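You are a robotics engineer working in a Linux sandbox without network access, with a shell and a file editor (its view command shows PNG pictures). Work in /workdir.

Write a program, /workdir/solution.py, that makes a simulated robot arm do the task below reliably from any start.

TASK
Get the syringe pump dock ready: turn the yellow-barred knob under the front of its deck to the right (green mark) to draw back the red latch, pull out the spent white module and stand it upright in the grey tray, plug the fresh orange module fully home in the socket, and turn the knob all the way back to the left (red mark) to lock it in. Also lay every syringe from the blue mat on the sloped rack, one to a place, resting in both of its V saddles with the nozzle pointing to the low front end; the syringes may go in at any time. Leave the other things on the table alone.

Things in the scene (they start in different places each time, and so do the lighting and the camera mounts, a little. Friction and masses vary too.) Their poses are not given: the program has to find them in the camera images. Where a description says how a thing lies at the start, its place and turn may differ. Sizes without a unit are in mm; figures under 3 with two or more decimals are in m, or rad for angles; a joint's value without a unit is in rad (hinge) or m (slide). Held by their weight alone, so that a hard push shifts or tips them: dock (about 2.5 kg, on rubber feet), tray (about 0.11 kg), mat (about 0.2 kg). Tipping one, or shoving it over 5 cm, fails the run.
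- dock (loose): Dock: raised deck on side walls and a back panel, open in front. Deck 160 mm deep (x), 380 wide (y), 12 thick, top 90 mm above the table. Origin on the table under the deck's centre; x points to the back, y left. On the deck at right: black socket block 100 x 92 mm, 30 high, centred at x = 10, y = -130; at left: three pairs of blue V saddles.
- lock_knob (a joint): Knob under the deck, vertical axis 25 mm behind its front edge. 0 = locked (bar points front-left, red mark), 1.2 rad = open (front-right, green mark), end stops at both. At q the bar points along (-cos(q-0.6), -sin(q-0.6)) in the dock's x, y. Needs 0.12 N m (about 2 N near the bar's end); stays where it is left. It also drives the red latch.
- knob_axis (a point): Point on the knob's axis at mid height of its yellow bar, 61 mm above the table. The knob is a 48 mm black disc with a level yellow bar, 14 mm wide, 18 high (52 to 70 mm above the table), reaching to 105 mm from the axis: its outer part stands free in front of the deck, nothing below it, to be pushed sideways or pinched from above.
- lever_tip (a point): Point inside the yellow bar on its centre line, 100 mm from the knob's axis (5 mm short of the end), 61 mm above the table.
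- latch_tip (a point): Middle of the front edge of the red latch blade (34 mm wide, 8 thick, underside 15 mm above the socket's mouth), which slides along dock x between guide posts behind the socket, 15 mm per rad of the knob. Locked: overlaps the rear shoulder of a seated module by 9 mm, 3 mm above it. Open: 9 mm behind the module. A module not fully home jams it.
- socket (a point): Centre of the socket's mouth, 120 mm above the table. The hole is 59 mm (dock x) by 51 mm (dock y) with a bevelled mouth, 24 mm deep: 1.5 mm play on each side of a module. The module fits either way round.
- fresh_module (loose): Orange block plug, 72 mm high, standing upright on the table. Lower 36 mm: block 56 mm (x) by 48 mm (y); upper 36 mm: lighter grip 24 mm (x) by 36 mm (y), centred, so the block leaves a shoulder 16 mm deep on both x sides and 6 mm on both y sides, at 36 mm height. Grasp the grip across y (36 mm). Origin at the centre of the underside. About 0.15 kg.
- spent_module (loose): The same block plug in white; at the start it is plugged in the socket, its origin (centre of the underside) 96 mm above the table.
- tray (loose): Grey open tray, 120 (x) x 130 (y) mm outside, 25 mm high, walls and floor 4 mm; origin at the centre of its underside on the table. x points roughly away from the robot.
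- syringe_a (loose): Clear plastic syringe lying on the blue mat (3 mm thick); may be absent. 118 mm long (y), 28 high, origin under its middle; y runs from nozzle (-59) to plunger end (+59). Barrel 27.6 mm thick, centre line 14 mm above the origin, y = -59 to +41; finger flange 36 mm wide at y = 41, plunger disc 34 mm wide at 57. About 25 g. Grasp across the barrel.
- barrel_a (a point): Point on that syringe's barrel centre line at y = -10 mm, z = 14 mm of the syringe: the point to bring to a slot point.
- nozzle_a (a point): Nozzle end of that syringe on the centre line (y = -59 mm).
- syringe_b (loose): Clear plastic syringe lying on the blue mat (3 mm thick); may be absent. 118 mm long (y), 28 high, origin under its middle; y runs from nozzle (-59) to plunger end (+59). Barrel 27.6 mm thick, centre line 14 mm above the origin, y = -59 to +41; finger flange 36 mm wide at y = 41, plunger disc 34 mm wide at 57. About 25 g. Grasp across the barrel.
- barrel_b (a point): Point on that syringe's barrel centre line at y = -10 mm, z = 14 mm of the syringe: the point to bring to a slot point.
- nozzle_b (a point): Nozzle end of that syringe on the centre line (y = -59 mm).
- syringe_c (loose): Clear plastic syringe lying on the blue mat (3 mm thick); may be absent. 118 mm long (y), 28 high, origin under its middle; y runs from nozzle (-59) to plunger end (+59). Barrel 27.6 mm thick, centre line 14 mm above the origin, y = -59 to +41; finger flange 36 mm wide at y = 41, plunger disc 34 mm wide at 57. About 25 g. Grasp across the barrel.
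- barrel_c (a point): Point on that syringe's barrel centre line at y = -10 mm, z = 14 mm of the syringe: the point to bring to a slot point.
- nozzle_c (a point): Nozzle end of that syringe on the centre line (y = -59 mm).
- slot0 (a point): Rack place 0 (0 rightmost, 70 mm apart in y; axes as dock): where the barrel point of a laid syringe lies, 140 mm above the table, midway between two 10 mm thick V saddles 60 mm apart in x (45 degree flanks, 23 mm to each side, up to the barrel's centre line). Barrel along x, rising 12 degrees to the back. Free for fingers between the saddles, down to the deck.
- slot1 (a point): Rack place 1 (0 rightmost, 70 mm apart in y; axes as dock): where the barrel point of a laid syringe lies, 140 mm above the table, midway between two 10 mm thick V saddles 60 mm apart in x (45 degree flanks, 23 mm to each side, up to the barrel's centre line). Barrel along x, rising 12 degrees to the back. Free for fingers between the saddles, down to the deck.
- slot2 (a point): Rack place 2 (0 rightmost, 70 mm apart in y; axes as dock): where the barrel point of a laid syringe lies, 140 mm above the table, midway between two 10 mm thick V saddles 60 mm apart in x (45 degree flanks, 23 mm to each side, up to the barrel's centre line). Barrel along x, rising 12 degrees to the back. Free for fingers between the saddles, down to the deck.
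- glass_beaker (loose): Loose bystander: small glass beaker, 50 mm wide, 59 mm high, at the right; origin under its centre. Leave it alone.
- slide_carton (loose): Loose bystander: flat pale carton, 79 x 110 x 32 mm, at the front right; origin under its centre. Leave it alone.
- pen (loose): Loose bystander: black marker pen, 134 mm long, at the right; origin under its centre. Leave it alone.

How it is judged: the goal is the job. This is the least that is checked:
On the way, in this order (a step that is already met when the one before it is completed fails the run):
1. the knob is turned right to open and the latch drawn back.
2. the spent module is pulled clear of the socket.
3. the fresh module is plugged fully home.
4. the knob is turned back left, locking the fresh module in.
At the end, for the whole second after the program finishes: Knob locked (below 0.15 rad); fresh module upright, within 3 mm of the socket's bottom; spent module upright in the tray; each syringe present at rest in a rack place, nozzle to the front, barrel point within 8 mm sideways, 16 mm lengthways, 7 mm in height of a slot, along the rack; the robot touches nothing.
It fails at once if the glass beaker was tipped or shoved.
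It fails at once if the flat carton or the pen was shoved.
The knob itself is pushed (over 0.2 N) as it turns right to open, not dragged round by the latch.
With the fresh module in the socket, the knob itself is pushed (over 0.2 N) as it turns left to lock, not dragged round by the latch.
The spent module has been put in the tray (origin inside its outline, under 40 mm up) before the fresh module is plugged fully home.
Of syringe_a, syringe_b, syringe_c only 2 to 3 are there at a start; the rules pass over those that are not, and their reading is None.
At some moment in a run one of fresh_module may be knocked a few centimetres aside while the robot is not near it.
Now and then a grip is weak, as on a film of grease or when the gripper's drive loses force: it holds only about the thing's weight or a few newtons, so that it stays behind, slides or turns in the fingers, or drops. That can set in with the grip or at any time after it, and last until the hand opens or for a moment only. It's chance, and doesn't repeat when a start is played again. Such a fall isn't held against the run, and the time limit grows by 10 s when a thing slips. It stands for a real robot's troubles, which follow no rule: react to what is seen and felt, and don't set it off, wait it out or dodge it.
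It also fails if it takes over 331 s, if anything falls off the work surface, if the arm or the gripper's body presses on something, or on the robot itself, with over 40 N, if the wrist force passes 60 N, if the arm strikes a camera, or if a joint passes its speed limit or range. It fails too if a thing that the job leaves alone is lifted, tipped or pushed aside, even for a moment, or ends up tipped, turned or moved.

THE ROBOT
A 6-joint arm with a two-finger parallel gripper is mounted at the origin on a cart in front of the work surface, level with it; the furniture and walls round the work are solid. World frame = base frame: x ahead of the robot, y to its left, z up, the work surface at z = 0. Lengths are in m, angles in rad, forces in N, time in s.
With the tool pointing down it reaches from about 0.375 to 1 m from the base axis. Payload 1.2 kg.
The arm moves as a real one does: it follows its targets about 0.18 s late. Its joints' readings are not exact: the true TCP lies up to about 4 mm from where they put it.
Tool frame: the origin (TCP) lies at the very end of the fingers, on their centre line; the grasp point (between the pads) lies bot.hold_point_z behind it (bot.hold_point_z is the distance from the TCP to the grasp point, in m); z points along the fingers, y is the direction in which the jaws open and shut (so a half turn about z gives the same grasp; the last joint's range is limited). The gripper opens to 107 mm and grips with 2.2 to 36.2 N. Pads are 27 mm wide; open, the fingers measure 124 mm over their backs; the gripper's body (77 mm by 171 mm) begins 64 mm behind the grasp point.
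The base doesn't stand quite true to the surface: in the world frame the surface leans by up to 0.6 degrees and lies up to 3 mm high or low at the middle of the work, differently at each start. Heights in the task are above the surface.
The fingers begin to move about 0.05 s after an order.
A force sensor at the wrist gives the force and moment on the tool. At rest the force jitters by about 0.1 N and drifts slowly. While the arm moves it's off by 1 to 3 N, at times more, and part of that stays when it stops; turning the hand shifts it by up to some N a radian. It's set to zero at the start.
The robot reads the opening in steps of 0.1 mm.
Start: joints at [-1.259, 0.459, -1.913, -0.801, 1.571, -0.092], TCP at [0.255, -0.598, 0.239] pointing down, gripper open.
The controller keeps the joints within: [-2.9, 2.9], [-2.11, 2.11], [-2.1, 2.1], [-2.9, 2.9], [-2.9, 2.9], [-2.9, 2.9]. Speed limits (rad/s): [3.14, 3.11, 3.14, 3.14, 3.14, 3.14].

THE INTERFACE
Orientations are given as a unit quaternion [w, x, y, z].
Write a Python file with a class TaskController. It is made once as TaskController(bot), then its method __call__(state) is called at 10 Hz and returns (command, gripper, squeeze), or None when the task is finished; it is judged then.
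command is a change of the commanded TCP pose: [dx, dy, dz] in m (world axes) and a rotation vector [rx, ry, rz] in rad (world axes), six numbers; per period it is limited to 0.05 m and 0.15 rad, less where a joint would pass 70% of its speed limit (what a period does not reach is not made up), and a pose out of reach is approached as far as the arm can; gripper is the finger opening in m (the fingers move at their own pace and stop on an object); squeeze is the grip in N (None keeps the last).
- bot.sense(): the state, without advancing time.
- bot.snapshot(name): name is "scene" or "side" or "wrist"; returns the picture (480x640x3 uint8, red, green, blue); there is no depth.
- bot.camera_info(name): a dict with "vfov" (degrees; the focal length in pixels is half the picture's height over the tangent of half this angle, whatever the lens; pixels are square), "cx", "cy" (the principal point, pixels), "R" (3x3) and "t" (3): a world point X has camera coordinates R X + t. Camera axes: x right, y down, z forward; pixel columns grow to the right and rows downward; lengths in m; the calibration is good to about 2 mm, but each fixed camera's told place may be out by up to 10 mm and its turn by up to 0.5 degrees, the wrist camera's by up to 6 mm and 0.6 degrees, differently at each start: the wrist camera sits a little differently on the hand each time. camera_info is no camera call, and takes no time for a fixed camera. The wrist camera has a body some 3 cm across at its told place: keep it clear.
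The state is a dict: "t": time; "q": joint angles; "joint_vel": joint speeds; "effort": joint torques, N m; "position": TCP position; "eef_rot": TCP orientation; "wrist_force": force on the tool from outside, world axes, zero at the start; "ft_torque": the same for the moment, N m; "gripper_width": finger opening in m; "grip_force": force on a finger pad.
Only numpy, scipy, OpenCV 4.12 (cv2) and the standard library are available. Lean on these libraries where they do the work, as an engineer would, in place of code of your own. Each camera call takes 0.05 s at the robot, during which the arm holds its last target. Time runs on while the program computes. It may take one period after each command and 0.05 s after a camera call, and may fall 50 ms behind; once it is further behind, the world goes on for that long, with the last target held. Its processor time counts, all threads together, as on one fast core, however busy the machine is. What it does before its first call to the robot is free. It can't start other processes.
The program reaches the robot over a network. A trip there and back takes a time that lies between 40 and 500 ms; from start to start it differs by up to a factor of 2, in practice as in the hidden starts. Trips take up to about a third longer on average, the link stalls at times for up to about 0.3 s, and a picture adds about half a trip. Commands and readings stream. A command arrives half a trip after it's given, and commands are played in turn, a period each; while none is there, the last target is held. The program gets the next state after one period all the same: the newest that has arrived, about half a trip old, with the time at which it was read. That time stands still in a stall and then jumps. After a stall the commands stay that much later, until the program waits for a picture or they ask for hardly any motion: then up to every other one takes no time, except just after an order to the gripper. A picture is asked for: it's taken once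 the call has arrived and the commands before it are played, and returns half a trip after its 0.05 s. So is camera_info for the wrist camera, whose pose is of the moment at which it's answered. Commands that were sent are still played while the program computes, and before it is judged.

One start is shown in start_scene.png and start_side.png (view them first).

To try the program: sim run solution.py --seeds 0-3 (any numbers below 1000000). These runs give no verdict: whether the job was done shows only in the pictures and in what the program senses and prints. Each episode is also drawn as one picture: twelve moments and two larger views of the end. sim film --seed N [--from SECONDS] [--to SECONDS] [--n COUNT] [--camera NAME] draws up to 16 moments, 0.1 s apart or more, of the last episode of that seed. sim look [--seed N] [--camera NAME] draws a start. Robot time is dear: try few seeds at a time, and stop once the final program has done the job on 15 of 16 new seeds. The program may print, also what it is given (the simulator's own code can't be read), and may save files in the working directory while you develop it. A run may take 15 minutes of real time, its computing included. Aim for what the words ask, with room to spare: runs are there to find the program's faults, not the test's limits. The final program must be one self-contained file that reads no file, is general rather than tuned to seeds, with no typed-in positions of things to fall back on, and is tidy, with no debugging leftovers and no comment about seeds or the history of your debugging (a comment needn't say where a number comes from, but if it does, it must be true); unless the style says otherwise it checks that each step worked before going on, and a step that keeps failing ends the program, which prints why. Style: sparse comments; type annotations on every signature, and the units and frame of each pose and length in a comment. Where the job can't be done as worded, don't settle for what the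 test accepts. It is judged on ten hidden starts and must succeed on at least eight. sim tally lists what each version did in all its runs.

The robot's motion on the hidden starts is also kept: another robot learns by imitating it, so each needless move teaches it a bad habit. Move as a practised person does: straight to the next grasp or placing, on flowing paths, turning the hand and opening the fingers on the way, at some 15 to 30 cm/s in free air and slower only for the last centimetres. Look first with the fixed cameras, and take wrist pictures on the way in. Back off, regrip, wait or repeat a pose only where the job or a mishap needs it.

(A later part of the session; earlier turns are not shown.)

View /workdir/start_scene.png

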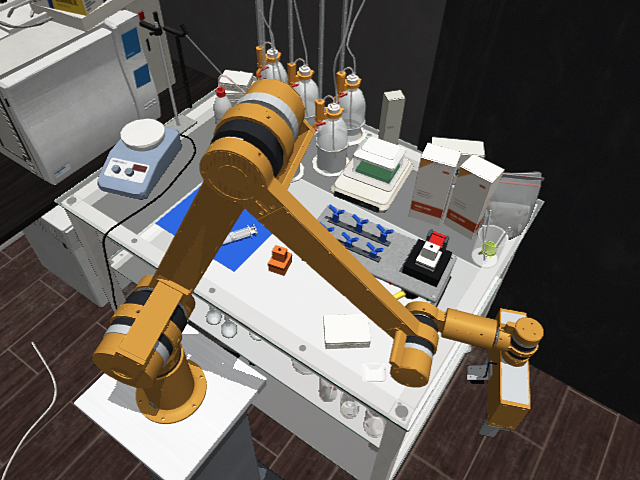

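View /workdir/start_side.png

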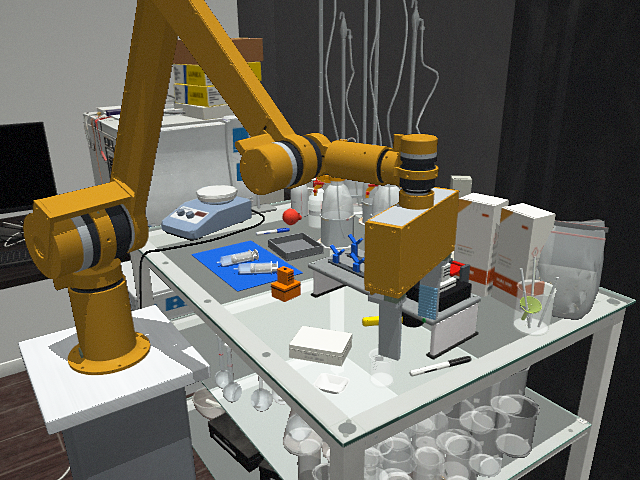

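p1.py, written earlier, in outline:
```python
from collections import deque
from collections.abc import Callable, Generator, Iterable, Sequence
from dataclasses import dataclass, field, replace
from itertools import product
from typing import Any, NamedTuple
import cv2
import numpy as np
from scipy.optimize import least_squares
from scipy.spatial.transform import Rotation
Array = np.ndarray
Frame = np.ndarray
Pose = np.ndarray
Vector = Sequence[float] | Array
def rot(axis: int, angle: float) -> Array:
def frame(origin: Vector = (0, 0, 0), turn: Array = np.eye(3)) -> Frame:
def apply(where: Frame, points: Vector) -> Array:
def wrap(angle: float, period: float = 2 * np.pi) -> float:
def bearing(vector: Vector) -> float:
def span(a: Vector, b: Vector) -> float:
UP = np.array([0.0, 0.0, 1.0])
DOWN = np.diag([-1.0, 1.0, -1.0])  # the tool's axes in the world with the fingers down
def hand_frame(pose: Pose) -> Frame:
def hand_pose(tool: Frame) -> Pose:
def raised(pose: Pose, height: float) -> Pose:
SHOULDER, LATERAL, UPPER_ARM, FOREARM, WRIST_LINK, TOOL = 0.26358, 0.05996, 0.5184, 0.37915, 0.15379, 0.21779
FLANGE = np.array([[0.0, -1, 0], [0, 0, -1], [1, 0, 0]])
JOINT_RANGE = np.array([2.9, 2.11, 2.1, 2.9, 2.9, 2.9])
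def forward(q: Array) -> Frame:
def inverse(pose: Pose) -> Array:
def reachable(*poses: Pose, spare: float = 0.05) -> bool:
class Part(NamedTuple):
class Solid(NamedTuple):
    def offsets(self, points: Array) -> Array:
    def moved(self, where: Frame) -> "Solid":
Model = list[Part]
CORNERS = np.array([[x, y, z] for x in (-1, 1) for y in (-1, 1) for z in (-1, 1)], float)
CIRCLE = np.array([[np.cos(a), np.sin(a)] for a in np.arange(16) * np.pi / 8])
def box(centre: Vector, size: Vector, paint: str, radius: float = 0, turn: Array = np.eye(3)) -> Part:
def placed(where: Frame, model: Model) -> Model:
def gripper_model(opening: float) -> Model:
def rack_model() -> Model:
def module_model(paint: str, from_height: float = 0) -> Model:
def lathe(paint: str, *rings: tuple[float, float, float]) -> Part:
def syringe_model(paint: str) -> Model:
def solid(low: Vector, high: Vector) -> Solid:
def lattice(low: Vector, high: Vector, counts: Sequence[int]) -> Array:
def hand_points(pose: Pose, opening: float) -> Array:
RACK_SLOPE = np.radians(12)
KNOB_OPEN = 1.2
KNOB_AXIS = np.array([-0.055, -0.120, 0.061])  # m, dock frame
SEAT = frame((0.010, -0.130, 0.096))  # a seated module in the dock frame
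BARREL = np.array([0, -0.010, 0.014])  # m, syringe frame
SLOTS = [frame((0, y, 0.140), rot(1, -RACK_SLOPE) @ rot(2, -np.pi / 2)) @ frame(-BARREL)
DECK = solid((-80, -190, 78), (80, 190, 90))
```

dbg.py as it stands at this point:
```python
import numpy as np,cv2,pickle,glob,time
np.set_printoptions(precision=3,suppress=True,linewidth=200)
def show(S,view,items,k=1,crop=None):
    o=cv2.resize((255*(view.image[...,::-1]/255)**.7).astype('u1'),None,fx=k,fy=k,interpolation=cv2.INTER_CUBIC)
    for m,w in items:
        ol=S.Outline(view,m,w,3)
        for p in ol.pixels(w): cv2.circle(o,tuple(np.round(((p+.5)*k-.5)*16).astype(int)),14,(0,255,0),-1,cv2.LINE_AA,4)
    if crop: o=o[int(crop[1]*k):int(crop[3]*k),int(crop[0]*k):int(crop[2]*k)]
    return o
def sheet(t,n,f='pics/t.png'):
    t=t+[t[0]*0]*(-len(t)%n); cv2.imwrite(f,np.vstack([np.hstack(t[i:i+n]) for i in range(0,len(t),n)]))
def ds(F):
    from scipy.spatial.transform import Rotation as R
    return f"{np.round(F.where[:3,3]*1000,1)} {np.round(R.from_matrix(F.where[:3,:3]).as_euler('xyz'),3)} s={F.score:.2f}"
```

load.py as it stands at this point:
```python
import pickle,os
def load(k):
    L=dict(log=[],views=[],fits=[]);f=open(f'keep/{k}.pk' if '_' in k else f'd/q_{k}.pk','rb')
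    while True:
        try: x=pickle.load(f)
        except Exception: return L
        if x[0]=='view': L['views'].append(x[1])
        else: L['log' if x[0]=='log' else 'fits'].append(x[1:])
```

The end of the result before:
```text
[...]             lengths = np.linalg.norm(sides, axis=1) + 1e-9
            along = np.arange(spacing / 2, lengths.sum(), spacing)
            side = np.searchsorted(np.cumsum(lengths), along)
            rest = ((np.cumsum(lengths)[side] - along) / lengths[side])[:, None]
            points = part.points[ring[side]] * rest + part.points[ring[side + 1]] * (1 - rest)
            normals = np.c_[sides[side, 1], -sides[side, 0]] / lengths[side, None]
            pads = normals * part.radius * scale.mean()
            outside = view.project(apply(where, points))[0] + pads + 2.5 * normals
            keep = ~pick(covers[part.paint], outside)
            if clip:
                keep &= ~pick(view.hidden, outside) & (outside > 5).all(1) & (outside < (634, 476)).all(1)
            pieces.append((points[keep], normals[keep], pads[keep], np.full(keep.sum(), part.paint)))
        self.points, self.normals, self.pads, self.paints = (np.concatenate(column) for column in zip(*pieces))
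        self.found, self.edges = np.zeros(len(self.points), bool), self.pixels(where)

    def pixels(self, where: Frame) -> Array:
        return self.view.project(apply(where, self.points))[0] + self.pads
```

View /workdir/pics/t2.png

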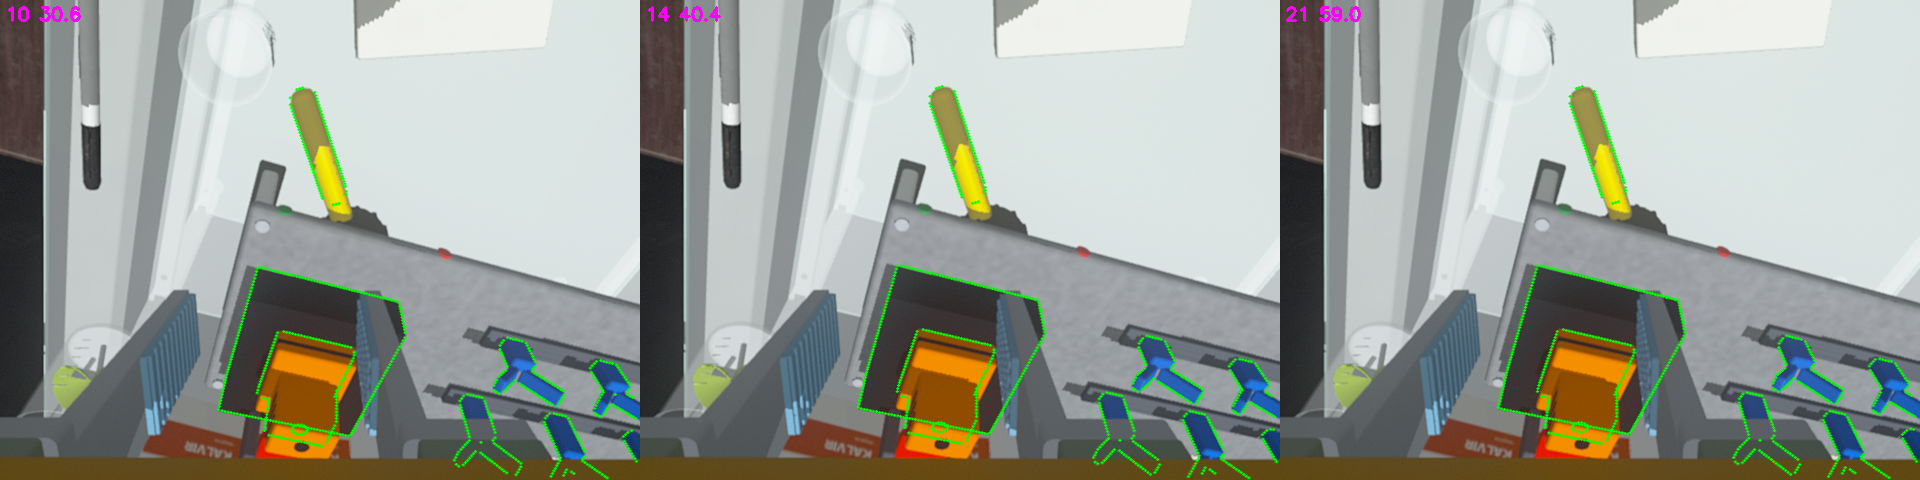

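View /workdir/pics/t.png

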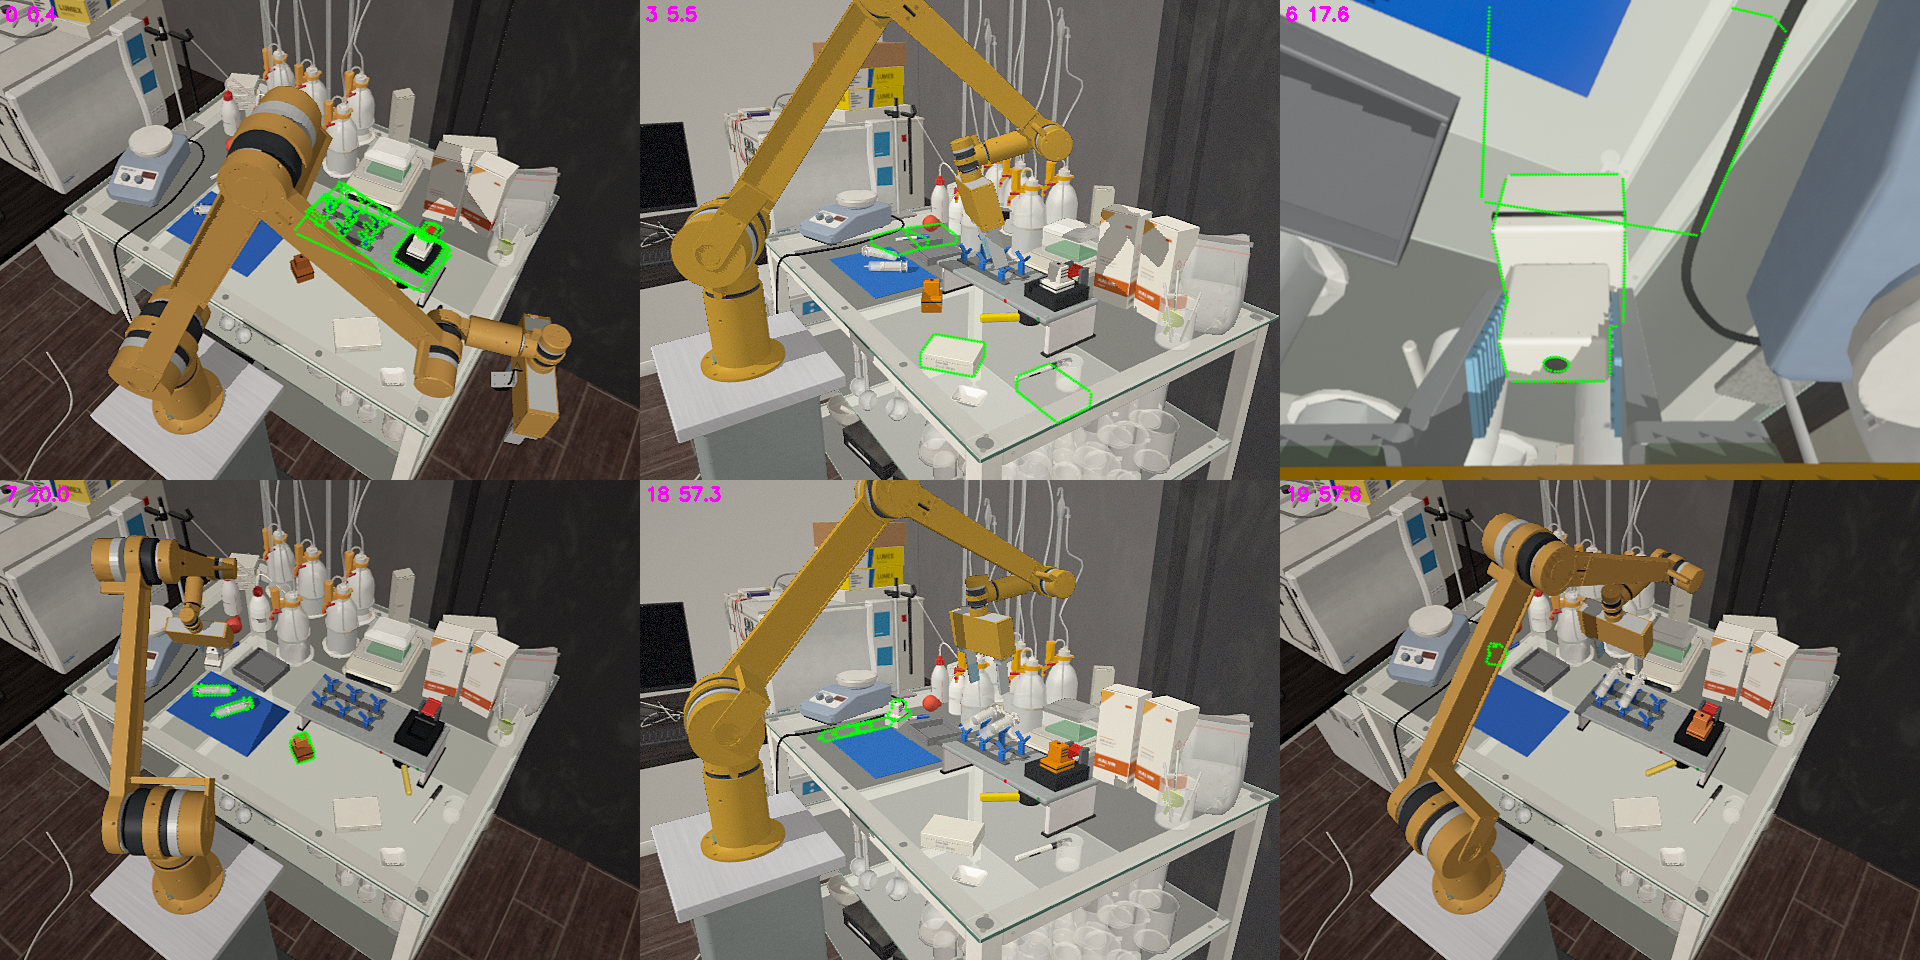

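```bash
cd /workdir && cat > w1.py <<'E'
import p1 as S,glob,pickle,os
from dbg import *
from load import load
D={}
for f in sorted(glob.glob('keep/*.pk')):
    k=os.path.basename(f)[:-3];key=k[2:]
    if key in D: continue
    L=load(k);V=L['views']
    tf=[f for f in L['fits'] if len(f[3])==1 and f[3][0][2]=='grey']
    ids=sorted({f[0] for f in tf})
    if len(ids)<2: continue
    side=max([f for f in tf if f[0]==ids[0]],key=lambda f:f[2]);wr=max([f for f in tf if f[0]==ids[1]],key=lambda f:f[2])
    dk=[f for f in L['fits'] if f[0]==ids[0]-1 and len(f[3])>10]
    dock=max(dk,key=lambda f:f[2])[1]
    sc=[v for i,v in enumerate(V) if i>ids[1] and np.allclose(v['info']['t'],V[0]['info']['t'])]
    # seat checks
    seat=[(V[f[0]],f) for f in L['fits'] if len(f[3])==3 and f[3][0][2]=='orange' and abs(f[3][0][0][:,2].min()-.0303)<.001]
    docks={f[0]:f[1] for f in L['fits'] if len(f[3])==19}
    D[key]=dict(side=V[ids[0]],sidecam=side[4],wrist=V[ids[1]],tray=wr[1],dock=dock,scene=sc[0] if sc else None,scene0=V[0],seat=[(v,docks.get(f[0]),f[1],f[2]) for v,f in seat],
       mod=[f for f in L['fits'] if f[0]==ids[1] and len(f[3])==3][:1])
    print(key,ds(S.Fit(side[1],side[2])),'|',ds(S.Fit(wr[1],wr[2])),S.apply(np.linalg.inv(dock),wr[1][:3,3]),[round(f[2],2) for v,f in seat])
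pickle.dump(D,open('d/trays.pk','wb'))
T=[]
for k,d in D.items():
    V=S.View(d['side']['im'],d['side']['info'],d['sidecam']);c=V.project(np.array([.6,.3,0]))[0].astype(int)
    T.append(cv2.resize(d['side']['im'][c[1]-50:c[1]+40,c[0]-70:c[0]+70,::-1],None,fx=3,fy=3,interpolation=cv2.INTER_CUBIC));cv2.putText(T[-1],k,(5,20),0,.6,(255,0,255),2)
sheet(T,4)
E
python3 w1.py
```

View /workdir/pics/t.png

```text
3057 [601.7 304.6  -0.2] [ 0.     0.001 -0.14 ] s=0.97 | [611.8 304.3  -0.7] [-0.004 -0.001 -0.093] s=0.99 [ 0.053  0.399 -0.   ] [np.float64(0.71)]
5005 [631.8 300.7  -0.1] [-0.     0.001 -0.197] s=1.00 | [632.8 296.    1.4] [ 0.016  0.012 -0.175] s=0.91 [ 0.003  0.465 -0.001] []
4724 [617.4 289.9  -0.4] [ 0.    -0.     0.209] s=1.00 | [619.  274.8  -0.3] [ 0.    -0.001  0.204] s=0.95 [ 0.035  0.427 -0.005] [np.float64(0.62)]
4806 [599.5 248.4  -0.4] [-0.001  0.     0.093] s=0.94 | [609.8 254.8  -1.7] [-0.002  0.002  0.078] s=0.99 [-0.008  0.402  0.001] [np.float64(0.69)]
0690 [614.8 241.7   0.2] [-0.     0.    -0.025] s=0.97 | [617.6 234.8  -0.6] [-0.001  0.005 -0.004] s=0.96 [ 0.053  0.355 -0.004] [np.float64(0.77)]
0875 [618.4 299.2  -0.2] [ 0.001  0.    -0.028] s=0.85 | [621.6 292.3  -0.5] [ 0.007  0.007 -0.02 ] s=0.70 [-0.037  0.342 -0.002] [np.float64(0.71)]
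2794 [625.2 285.4  -0.7] [-0.     0.001 -0.133] s=0.88 | [626.4 280.   -0.3] [-0.002  0.004 -0.123] s=0.63 [ 0.067  0.45  -0.001] [np.float64(0.73)]
2839 [614.7 291.7  -0.7] [0.    0.001 0.024] s=0.89 | [617.9 290.4  -4.5] [0.001 0.004 0.034] s=0.97 [-0.001  0.489 -0.003] [np.float64(0.69)]
3153 [605.4 269.9  -0.4] [-0.001  0.001 -0.017] s=1.00 | [610.1 271.3   2.4] [-0.013  0.004 -0.011] s=0.88 [-0.003  0.394  0.003] [np.float64(0.72)]
4469 [618.4 302.6  -1. ] [-0.001  0.001 -0.096] s=0.97 | [627.4 305.3  -1.6] [-0.006  0.007 -0.068] s=0.88 [0.036 0.452 0.001] [np.float64(0.73)]
6667 [618.1 266.   -0.5] [-0.001  0.001 -0.142] s=0.97 | [624.6 269.7  -1. ] [-0.004  0.008 -0.14 ] s=0.91 [ 0.112  0.421 -0.   ] [np.float64(0.72)]
7260 [619.5 308.7  -0.6] [-0.     0.001  0.06 ] s=0.92 | [623.8 304.    3.5] [-0.006  0.002  0.072] s=0.69 [0.015 0.441 0.002] [np.float64(0.67)]
7280 [614.6 274.9  -0.5] [-0.001  0.002 -0.008] s=0.97 | [618.9 270.   -1.7] [0.004 0.007 0.013] s=0.69 [-0.025  0.404 -0.002] [np.float64(0.74)]
7694 [602.2 249.9  -0.1] [-0.    -0.001 -0.01 ] s=0.97 | [605.4 239.3   3. ] [-0.003  0.001  0.012] s=1.00 [0.077 0.413 0.   ] [np.float64(0.64)]
8045 [622.4 317.4  -0.6] [ 0.     0.001 -0.109] s=0.94 | [626.2 308.5  -2.3] [-0.     0.001 -0.101] s=0.99 [ 0.008  0.435 -0.003] [np.float64(0.71)]
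8527 [610.5 303.6  -0.4] [ 0.001  0.    -0.156] s=0.86 | [613.1 295.8  -2.7] [ 0.005 -0.001 -0.146] s=0.95 [ 0.043  0.472 -0.005] [np.float64(0.7)]
8880 [614.  306.6  -0.3] [ 0.001  0.    -0.181] s=0.88 | [614.9 295.5   2.8] [ 0.01   0.002 -0.156] s=0.88 [ 0.044  0.447 -0.   ] [np.float64(0.7)]
9482 [618.4 268.1  -0.1] [-0.001  0.001 -0.122] s=0.97 | [623.9 270.1   0.6] [-0.01   0.002 -0.105] s=0.98 [0.047 0.4   0.001] []
9964 [615.8 289.6  -0.5] [-0.     0.001 -0.087] s=0.88 | [621.2 289.8  -2.7] [-0.008  0.008 -0.085] s=0.72 [ 0.078  0.414 -0.001] [np.float64(0.71)]
5393 [559.7 405.1  -0.4] [-0.     0.     0.178] s=0.63 | [532.2 416.3   2.4] [-0.    -0.     0.228] s=0.40 [-0.001  0.552  0.001] [np.float64(0.72)]
9200 [633.1 306.3   0.5] [ 0.001 -0.001 -0.175] s=0.92 | [618.3 275.3   1.9] [-0.002 -0.004 -0.172] s=0.75 [ 0.02   0.421 -0.003] [np.float64(0.68), np.float64(0.66), np.float64(0.64), np.float64(0.66), np.float64(0.66), np.float64(0.66)]
```

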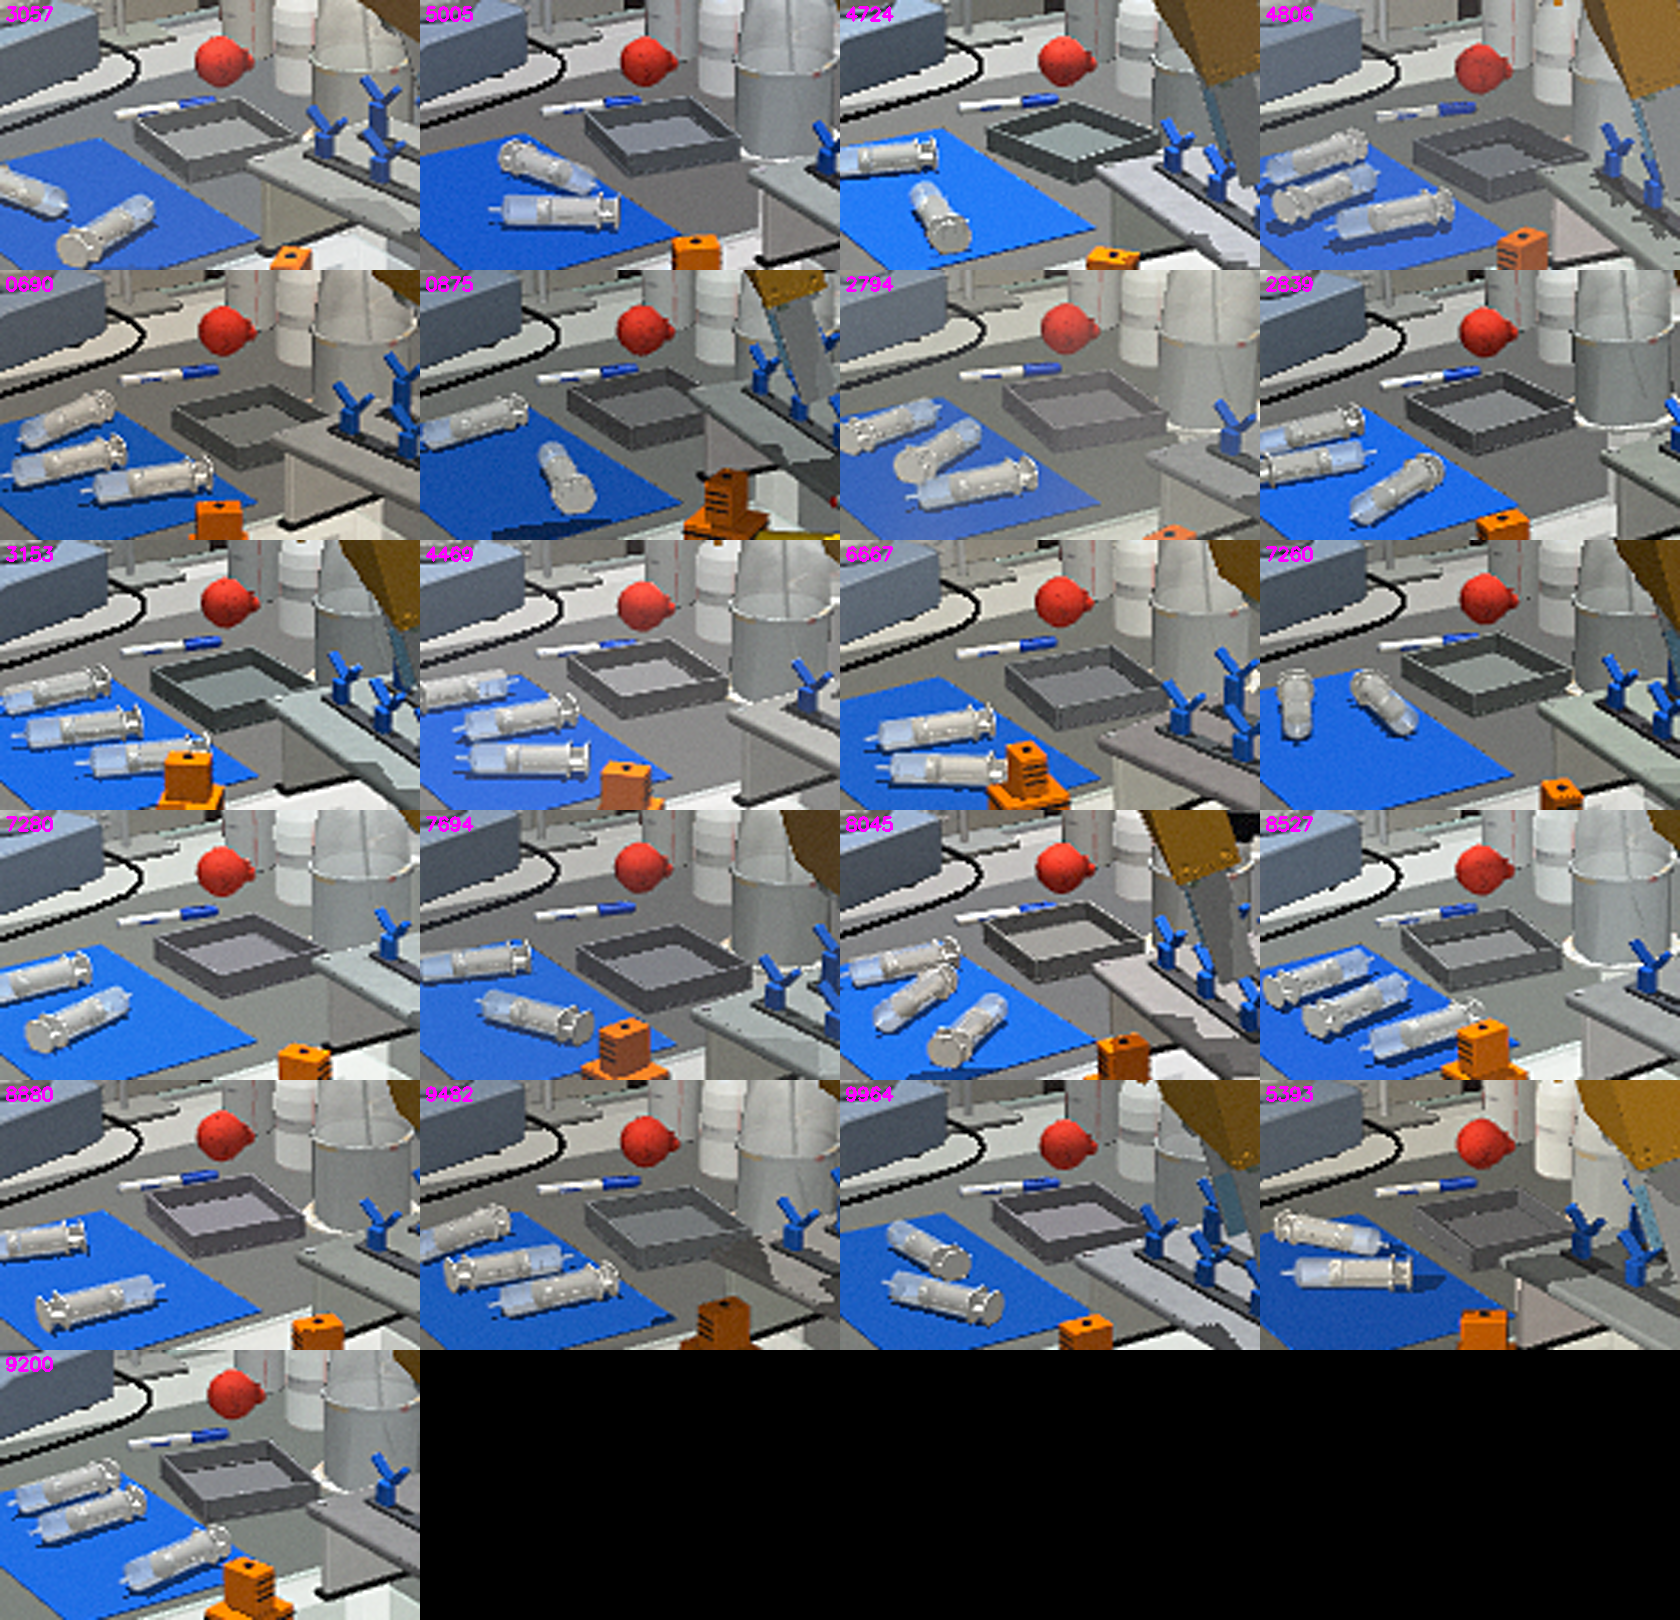

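```bash
cd /workdir && cat > w2.py <<'E'
import p1 as S,pickle
from dbg import *
D=pickle.load(open('d/trays.pk','rb'));T=[]
for k,d in D.items():
    for v,dock,w,s in d['seat'][:2]:
        if dock is None: print(k,'nodock');continue
        print(k,ds(S.Fit(np.linalg.inv(dock@S.SEAT)@w,s)))
        V=S.View(v['im'],v['info'],v['cam']);m=S.module_model('orange',28.5)
        o=show(S,V,[(m,dock@S.SEAT)],2,(220,290,400,470));cv2.putText(o,k,(5,20),0,.6,(255,0,255),2);T.append(o)
sheet(T,5)
E
python3 w2.py; python3 -c "
from load import load
L=load('p_9200');print({len(f[3]) for f in L['fits']})"
```

View /workdir/pics/t.png

```text
3057 nodock
4724 [-0.  -0.1  0.6] [ 0.005 -0.001  0.003] s=0.62
4806 [ 0.  -0.2 -0.6] [0.01  0.004 0.008] s=0.69
0690 [ 0.  -0.1 -0.3] [0.008 0.003 0.009] s=0.77
0875 [ 0.  -0.2 -0.7] [0.008 0.004 0.008] s=0.71
2794 [ 0.1 -0.4 -0.5] [0.01  0.009 0.004] s=0.73
2839 [ 0.  -0.1 -0.7] [ 0.01 -0.    0.01] s=0.69
3153 [ 0.1 -0.3 -0.7] [0.011 0.005 0.002] s=0.72
4469 [ 0.1 -0.2 -0.4] [0.004 0.005 0.004] s=0.73
6667 nodock
7260 [ 0.1 -0.4 -0.4] [0.016 0.008 0.011] s=0.67
7280 [ 0.1 -0.2 -0.4] [0.005 0.006 0.003] s=0.74
7694 nodock
8045 nodock
8527 nodock
8880 [-0.  -0.2 -0.1] [ 0.009 -0.     0.001] s=0.70
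9964 nodock
5393 [ 0.1 -0.4 -0.5] [0.012 0.006 0.009] s=0.72
9200 [ 0.  -0.7 -9.7] [0.017 0.008 0.007] s=0.68
9200 [ 0.  -0.5 -9.5] [0.014 0.004 0.009] s=0.66
{1, 2, 3, 5, 6, 19, 20, 21}
```

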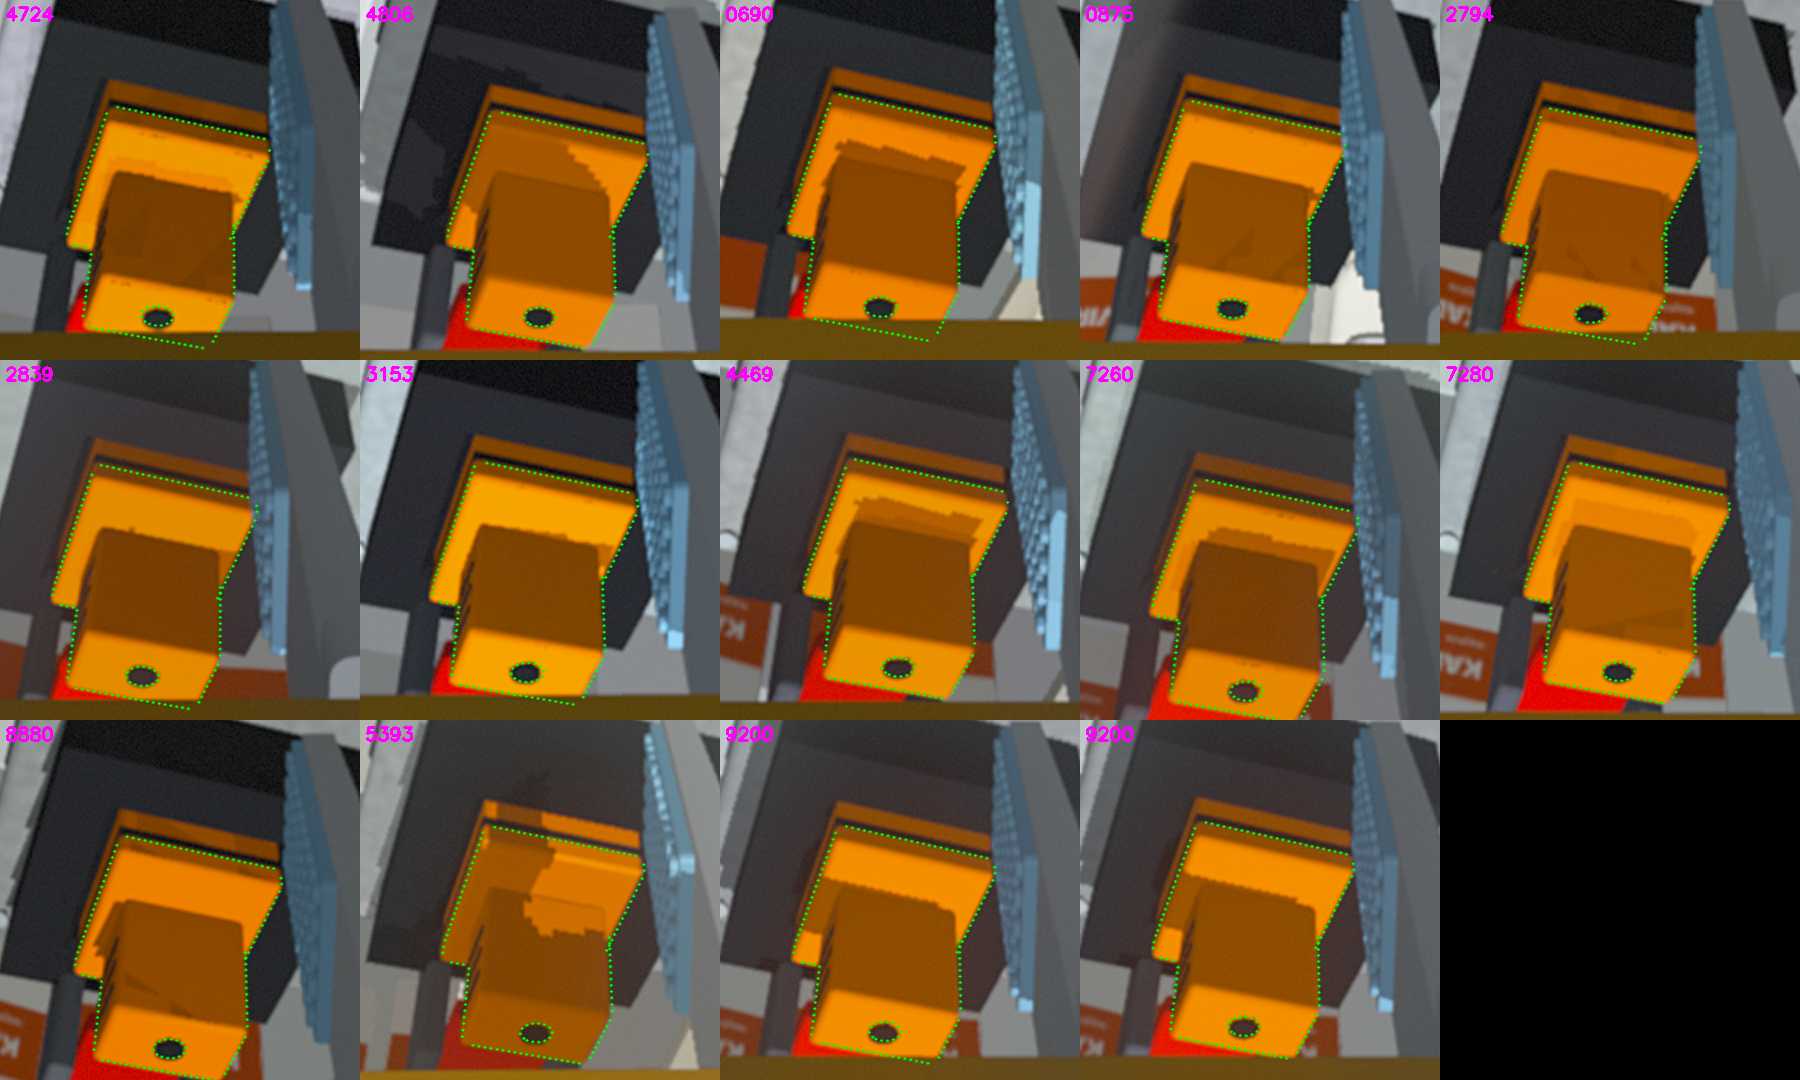

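```bash
cd /workdir && cat > w3.py <<'E'
import p1 as S,pickle
from p1 import *
from dbg import *
D=pickle.load(open('d/trays.pk','rb'))
def mk(v,cam=None): return View(v['im'],v['info'],v['cam'] if cam is None else cam)
for k,d in D.items():
    for v,dock,w,s in d['seat'][:2]:
        if dock is None: continue
        V=mk(v);V.hidden[405:]=True;st=v['st']
        V.hide(placed(frame(st['position'],Rotation.from_quat(st['eef_rot'],scalar_first=True).as_matrix()),gripper_model(st['gripper_width'])))
        out=[]
        for lie in (0,.003,.005,.008):
            dk=frame((0,0,-lie))@dock
            f=best(fit([V],module_model('orange',28.5),dk@SEAT@frame((0,0,h)),spread(.0005,.005,0,.02),(4,3,3)) for h in (0,.004,.008))
            out.append(f"{(np.linalg.inv(dk@SEAT)@f.where)[2,3]*1000:5.1f} {f.score:.2f}")
        print(k,' | '.join(out))
print()
for k,d in D.items():
    V=mk(d['side'],d['sidecam']);dock=d['dock'];V.hide(placed(dock,DOCK))
    places = grid(dock[:3, 3] * (1, 1, 0), 0.7, 0.01)
    on_dock = np.abs(apply(np.linalg.inv(dock), places)[:, :2]) < (0.13, 0.24)
    colours = pick(V.image, V.project(places + UP * 0.012)[0])
    places = places[in_work_area(places) & ~on_dock.all(1) & (np.ptp(colours, axis=1) < 0.25 * colours.max(1) + 8)]
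    t=time.time();sc,fr=scan(V, TRAY, places, yaws(7, -0.6, 0.8), 0.005);t=time.time()-t
    tr=d['tray'][:3,3] if k!='5393' else np.array([.6,.27,0]);o=[]
    for g in peaks(sc,fr,6,.03):
        f=fit([V],TRAY,g,spread(.02),(4,3,2),3)
        pts=apply(f.where,lattice((-50,-55,14),(50,55,14),(7,7,1)));pts=pts[V.shows(pts)];c=pick(V.image,V.project(pts)[0]);l=pick(V.map('light'),V.project(pts)[0])
        o.append(f"{'*' if span(f.where[:3,3],tr)<.04 else ' '}{sc[np.argmin(np.linalg.norm(places-g[:3,3],axis=1))]:.2f}/{f.score:.2f}/{agreement(V,TRAY,f.where):.2f}/{np.ptp(l) if len(l) else 9:.2f}")
    print(k,f'{t:.2f}',' '.join(o))
E
python3 w3.py
```

```text
4724   0.8 0.65 |   3.8 0.65 |   5.6 0.65 |  -2.1 0.67
4806  -0.5 0.69 |   2.4 0.69 |   4.1 0.67 |  -2.4 0.69
0690   0.1 0.76 |   3.0 0.76 |   4.9 0.74 |   7.6 0.73
0875  -0.4 0.74 |   2.2 0.71 |   4.1 0.71 |   7.1 0.71
2794  -0.4 0.73 |   2.3 0.73 |   4.7 0.73 |   7.3 0.73
2839  -0.6 0.67 |   2.6 0.70 |   4.2 0.67 |   7.2 0.67
3153  -0.4 0.72 |   2.4 0.71 |   4.3 0.71 |   7.2 0.71
4469  -0.3 0.73 |   2.6 0.73 |   4.5 0.73 |   7.5 0.73
7260  -0.0 0.87 |   2.8 0.70 |   4.4 0.67 |  -2.4 0.75
7280  -0.4 0.74 |   2.8 0.74 |   4.6 0.74 |   7.5 0.74
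8880   0.2 0.69 |   2.8 0.69 |   4.7 0.69 |  -2.3 0.74
5393  -0.5 0.72 |   2.5 0.72 |   4.4 0.72 |   7.4 0.72
9200  -0.2 0.68 |   2.7 0.68 |   4.8 0.68 |   7.7 0.68
9200   0.1 0.68 |   3.0 0.68 |   5.3 0.68 |   8.0 0.65

3057 0.11 *0.69/0.97/0.53/0.89  0.53/0.54/0.36/0.44  0.49/0.53/0.15/1.09  0.47/0.52/0.25/1.26  0.47/0.43/0.28/0.70  0.44/0.51/0.20/1.08
5005 0.11 *0.93/1.00/0.77/0.99  0.63/0.39/0.31/0.57  0.60/0.24/0.24/1.09  0.57/0.23/0.22/1.11  0.55/0.49/0.28/1.32  0.53/0.36/0.16/2.79
4724 0.10 *0.68/1.00/0.57/1.08  0.58/0.49/0.30/1.14  0.56/0.49/0.18/1.58  0.49/0.50/0.28/1.48 *0.48/1.00/0.58/1.14  0.44/0.57/0.35/0.97
4806 0.11 *0.73/0.94/0.61/0.72  0.54/0.39/0.29/0.91  0.52/0.46/0.25/0.93  0.50/0.39/0.30/0.95  0.48/0.57/0.40/0.38  0.48/0.46/0.19/1.66
0690 0.11 *0.66/0.97/0.56/0.72  0.51/0.46/0.27/2.47  0.48/0.27/0.12/1.10  0.48/0.51/0.35/1.41  0.47/0.42/0.25/2.16  0.45/0.45/0.30/2.20
0875 0.12 *0.68/0.85/0.54/0.87  0.55/0.51/0.26/1.13  0.49/0.38/0.22/2.76  0.48/0.51/0.30/0.90  0.47/0.49/0.24/1.25  0.47/0.55/0.37/1.34
2794 0.11 *0.60/0.88/0.69/0.49  0.57/0.44/0.24/0.96  0.52/0.42/0.24/1.38  0.50/0.64/0.22/0.98  0.50/0.54/0.35/0.39  0.47/0.52/0.19/1.46
2839 0.10 *0.88/0.89/0.74/1.13  0.53/0.49/0.26/1.73  0.53/0.50/0.20/1.68  0.48/0.65/0.25/2.87  0.47/0.48/0.16/2.82  0.46/0.48/0.07/2.66
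3153 0.12 *0.76/1.00/0.59/1.18  0.61/0.45/0.29/2.77  0.55/0.55/0.29/2.69  0.54/0.53/0.26/1.23  0.50/0.56/0.31/1.65  0.50/0.57/0.37/1.01
4469 0.11 *0.94/0.97/0.77/0.93  0.60/0.56/0.25/1.26  0.56/0.54/0.19/1.12  0.50/0.73/0.35/1.90  0.50/0.42/0.20/1.61  0.48/0.57/0.35/1.01
6667 0.11  0.61/0.64/0.32/1.44 *0.61/0.97/0.56/0.73  0.51/0.39/0.26/2.28  0.49/0.51/0.33/1.65  0.48/0.41/0.20/2.81  0.45/0.40/0.35/1.62
7260 0.12 *0.81/0.92/0.67/1.08  0.51/0.52/0.28/1.37  0.50/0.43/0.23/1.72  0.44/0.38/0.32/0.42  0.44/0.48/0.35/1.55  0.44/0.34/0.30/1.38
7280 0.11 *0.86/0.97/0.72/0.90  0.60/0.58/0.24/1.44  0.46/0.46/0.30/0.14  0.46/0.53/0.41/0.81  0.43/0.47/0.20/1.54  0.42/0.61/0.28/1.43
7694 0.11 *0.76/0.97/0.60/0.79  0.54/0.30/0.13/2.04  0.46/0.46/0.17/2.60  0.42/0.39/0.24/1.23  0.42/0.31/0.31/1.26  0.42/0.48/0.31/1.01
8045 0.13 *0.70/0.94/0.56/1.28  0.57/0.40/0.24/2.08  0.53/0.58/0.33/0.57  0.51/0.50/0.38/0.08  0.51/0.59/0.31/1.35  0.47/0.39/0.26/0.58
8527 0.10 *0.91/0.86/0.72/1.08  0.59/0.49/0.28/1.21  0.48/0.59/0.34/1.09 *0.48/0.49/0.28/1.39  0.48/0.41/0.15/2.87  0.45/0.37/0.24/0.80
8880 0.11 *0.87/0.88/0.72/1.10  0.50/0.53/0.20/1.59  0.50/0.54/0.24/1.45  0.49/0.46/0.21/2.68  0.46/0.49/0.15/2.77  0.46/0.47/0.15/1.10
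9482 0.13 *0.68/0.97/0.59/0.56  0.60/0.59/0.30/1.68  0.54/0.38/0.27/2.64  0.51/0.55/0.26/1.22  0.50/0.44/0.17/0.74  0.48/0.45/0.28/0.68
9964 0.11  0.60/0.49/0.24/1.52 *0.53/0.88/0.48/0.96  0.49/0.52/0.24/1.34  0.48/0.46/0.14/2.66  0.47/0.58/0.46/1.14  0.46/0.47/0.36/1.63
5393 0.12  0.58/0.63/0.24/1.02  0.56/0.48/0.36/0.45  0.54/0.55/0.24/1.27  0.51/0.44/0.20/2.06  0.49/0.43/0.30/2.67  0.46/0.42/0.33/0.56
9200 0.11 *0.84/0.92/0.69/1.20  0.55/0.50/0.21/1.24  0.51/0.41/0.28/1.30  0.51/0.49/0.17/1.26  0.49/0.53/0.33/2.89  0.48/0.49/0.30/0.09
```

```bash
cd /workdir && cat > w4.py <<'E'
import p1 as S,pickle
from p1 import *
from dbg import *
D=pickle.load(open('d/trays.pk','rb'))
def mk(v,cam=None): return View(v['im'],v['info'],v['cam'] if cam is None else cam)
W=[Part(apply(w.where,CORNERS*w.half),0,'grey') for w in TRAY_SOLIDS]
for name,M,gain,step,slack,n in (('box',TRAY,10,.01,.005,7),('walls',W,5,.01,.005,7),('walls',W,10,.01,.005,7),('walls',W,10,.007,.004,10),('walls',W,16,.007,.004,10),('walls',W,16,.007,.003,10)):
  R=[];t=time.time()
  for k,d in D.items():
    V=mk(d['side'],d['sidecam']);dock=d['dock'];V.hide(placed(dock,DOCK));V.maps['grey']=-gain*cv2.GaussianBlur(V.map('light'),(0,0),.6)
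    places = grid(dock[:3, 3] * (1, 1, 0), 0.7, step)
    on_dock = np.abs(apply(np.linalg.inv(dock), places)[:, :2]) < (0.13, 0.24)
    colours = pick(V.image, V.project(places + UP * 0.012)[0])
    places = places[in_work_area(places) & ~on_dock.all(1) & (np.ptp(colours, axis=1) < 0.25 * colours.max(1) + 8)]
    sc,fr=scan(V, M, places, yaws(n, -0.6, 0.8), slack)
    tr=d['tray'][:3,3] if k!='5393' else np.array([.6,.27,0]);dist=np.linalg.norm((places-tr)[:,:2],axis=1)
    fs=[fit([V],M,g,spread(.02),(4,3,2),3) for g in peaks(sc,fr,6,.03)]
    tf=best(f for f in fs if span(f.where[:3,3],tr)<.04);ff=best(f for f in fs if span(f.where[:3,3],tr)>=.04)
    R.append((sc[dist<.04].max(),sc[dist>.06].max(),tf.score,ff.score))
  R=np.array(R);print(name,gain,step,slack,f'{(time.time()-t)/21:.2f}s','5393',R[-2],'min true',R[:,[0,2]].min(0),'max false',R[:,[1,3]].max(0),'margins',np.sort(R[:,0]-R[:,1])[:4],np.sort(R[:,2]-R[:,3])[:4])
E
python3 w4.py
```

```text
box 10 0.01 0.005 0.30s 5393 [0.339 0.629 0.    0.605] min true [0.339 0.   ] max false [0.712 0.667] margins [-0.291 -0.046 -0.043  0.06 ] [-0.605  0.236  0.26   0.301]
walls 5 0.01 0.005 0.60s 5393 [0.32  0.452 0.    0.492] min true [0.32 0.  ] max false [0.529 0.518] margins [-0.132  0.135  0.161  0.162] [-0.492  0.225  0.276  0.311]
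walls 10 0.01 0.005 0.64s 5393 [0.363 0.489 0.    0.53 ] min true [0.363 0.   ] max false [0.591 0.554] margins [-0.126  0.111  0.149  0.158] [-0.53   0.255  0.287  0.295]
walls 10 0.007 0.004 1.56s 5393 [0.362 0.494 0.    0.524] min true [0.362 0.   ] max false [0.537 0.565] margins [-0.131  0.094  0.167  0.179] [-0.524  0.236  0.279  0.284]
walls 16 0.007 0.004 1.53s 5393 [0.404 0.526 0.    0.541] min true [0.404 0.   ] max false [0.577 0.589] margins [-0.122  0.093  0.156  0.164] [-0.541  0.215  0.216  0.269]
walls 16 0.007 0.003 1.66s 5393 [0.378 0.519 0.    0.541] min true [0.378 0.   ] max false [0.543 0.575] margins [-0.142  0.09   0.141  0.168] [-0.541  0.194  0.216  0.251]
```

```bash
cd /workdir && cat > w5.py <<'E'
import p1 as S,pickle
from p1 import *
from dbg import *
D=pickle.load(open('d/trays.pk','rb'))
def mk(v,cam=None): return View(v['im'],v['info'],v['cam'] if cam is None else cam)
d=D['5393'];f=find_tray(mk(d['scene']),d['dock']);print(ds(f))
V=mk(d['side'],d['sidecam']);c=V.project(f.where[:3,3])[0].astype(int);cr=(c[0]-50,c[1]-35,c[0]+50,c[1]+30)
V2=mk(d['side'],d['sidecam']);V2.image=np.clip(V2.image*2,0,255)
V.hide(placed(d['dock'],DOCK));V3=mk(d['side'],d['sidecam']);V3.image[V.hidden]=0
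sheet([show(S,V2,[],7,cr),show(S,V3,[(TRAY,f.where)],7,cr)],2)
for k,d in D.items():
    if d['scene']: print(k,ds(find_tray(mk(d['scene']),d['dock'])),d['tray'][:2,3])
E
python3 w5.py
```

View /workdir/pics/t.png

```text
[609.6 273.5   0.5] [ 0.001 -0.001 -0.078] s=1.00
3057 [605.  303.6  -0.1] [-0.    -0.    -0.089] s=0.76 [0.612 0.304]
5005 [627.7 298.8  -0. ] [ 0.     0.    -0.185] s=0.80 [0.633 0.296]
4724 [616.  282.8   0.5] [ 0.001 -0.     0.189] s=0.78 [0.619 0.275]
4806 [601.4 255.9  -0.5] [-0.     0.001  0.075] s=0.86 [0.61  0.255]
0690 [612.9 238.2  -0.1] [ 0.     0.    -0.005] s=0.76 [0.618 0.235]
0875 [615.9 295.4   0.1] [ 0.001 -0.    -0.029] s=0.75 [0.622 0.292]
2794 [622.1 282.    0.3] [ 0.001  0.    -0.136] s=0.86 [0.626 0.28 ]
2839 [613.2 293.    0.4] [ 0.001 -0.     0.022] s=0.80 [0.618 0.29 ]
3153 [605.6 272.2   0.2] [ 0.   -0.   -0.01] s=0.84 [0.61  0.271]
4469 [622.1 307.4   0.1] [ 0.    -0.    -0.074] s=0.84 [0.627 0.305]
6667 [617.6 271.7   0. ] [ 0.001  0.    -0.159] s=0.88 [0.625 0.27 ]
7260 [622.5 306.3   0.2] [ 0.    -0.     0.061] s=0.75 [0.624 0.304]
7280 [613.6 272.6   0.2] [ 0.001  0.    -0.007] s=0.73 [0.619 0.27 ]
7694 [601.1 243.7   0.3] [ 0.    -0.     0.014] s=0.78 [0.605 0.239]
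8045 [616.2 307.8   0.1] [ 0.001  0.    -0.102] s=0.84 [0.626 0.308]
8527 [610.1 299.5   0.3] [ 0.     0.    -0.154] s=0.79 [0.613 0.296]
8880 [613.1 300.8   0.3] [ 0.   -0.   -0.15] s=0.75 [0.615 0.296]
9482 [619.  271.9   0.1] [ 0.001  0.    -0.107] s=0.86 [0.624 0.27 ]
9964 [613.6 290.4  -0. ] [-0.    -0.    -0.086] s=0.76 [0.621 0.29 ]
5393 [609.6 273.5   0.5] [ 0.001 -0.001 -0.078] s=1.00 [0.532 0.416]
9200 [606.3 282.9   0.4] [ 0.001 -0.    -0.175] s=0.84 [0.618 0.275]
```

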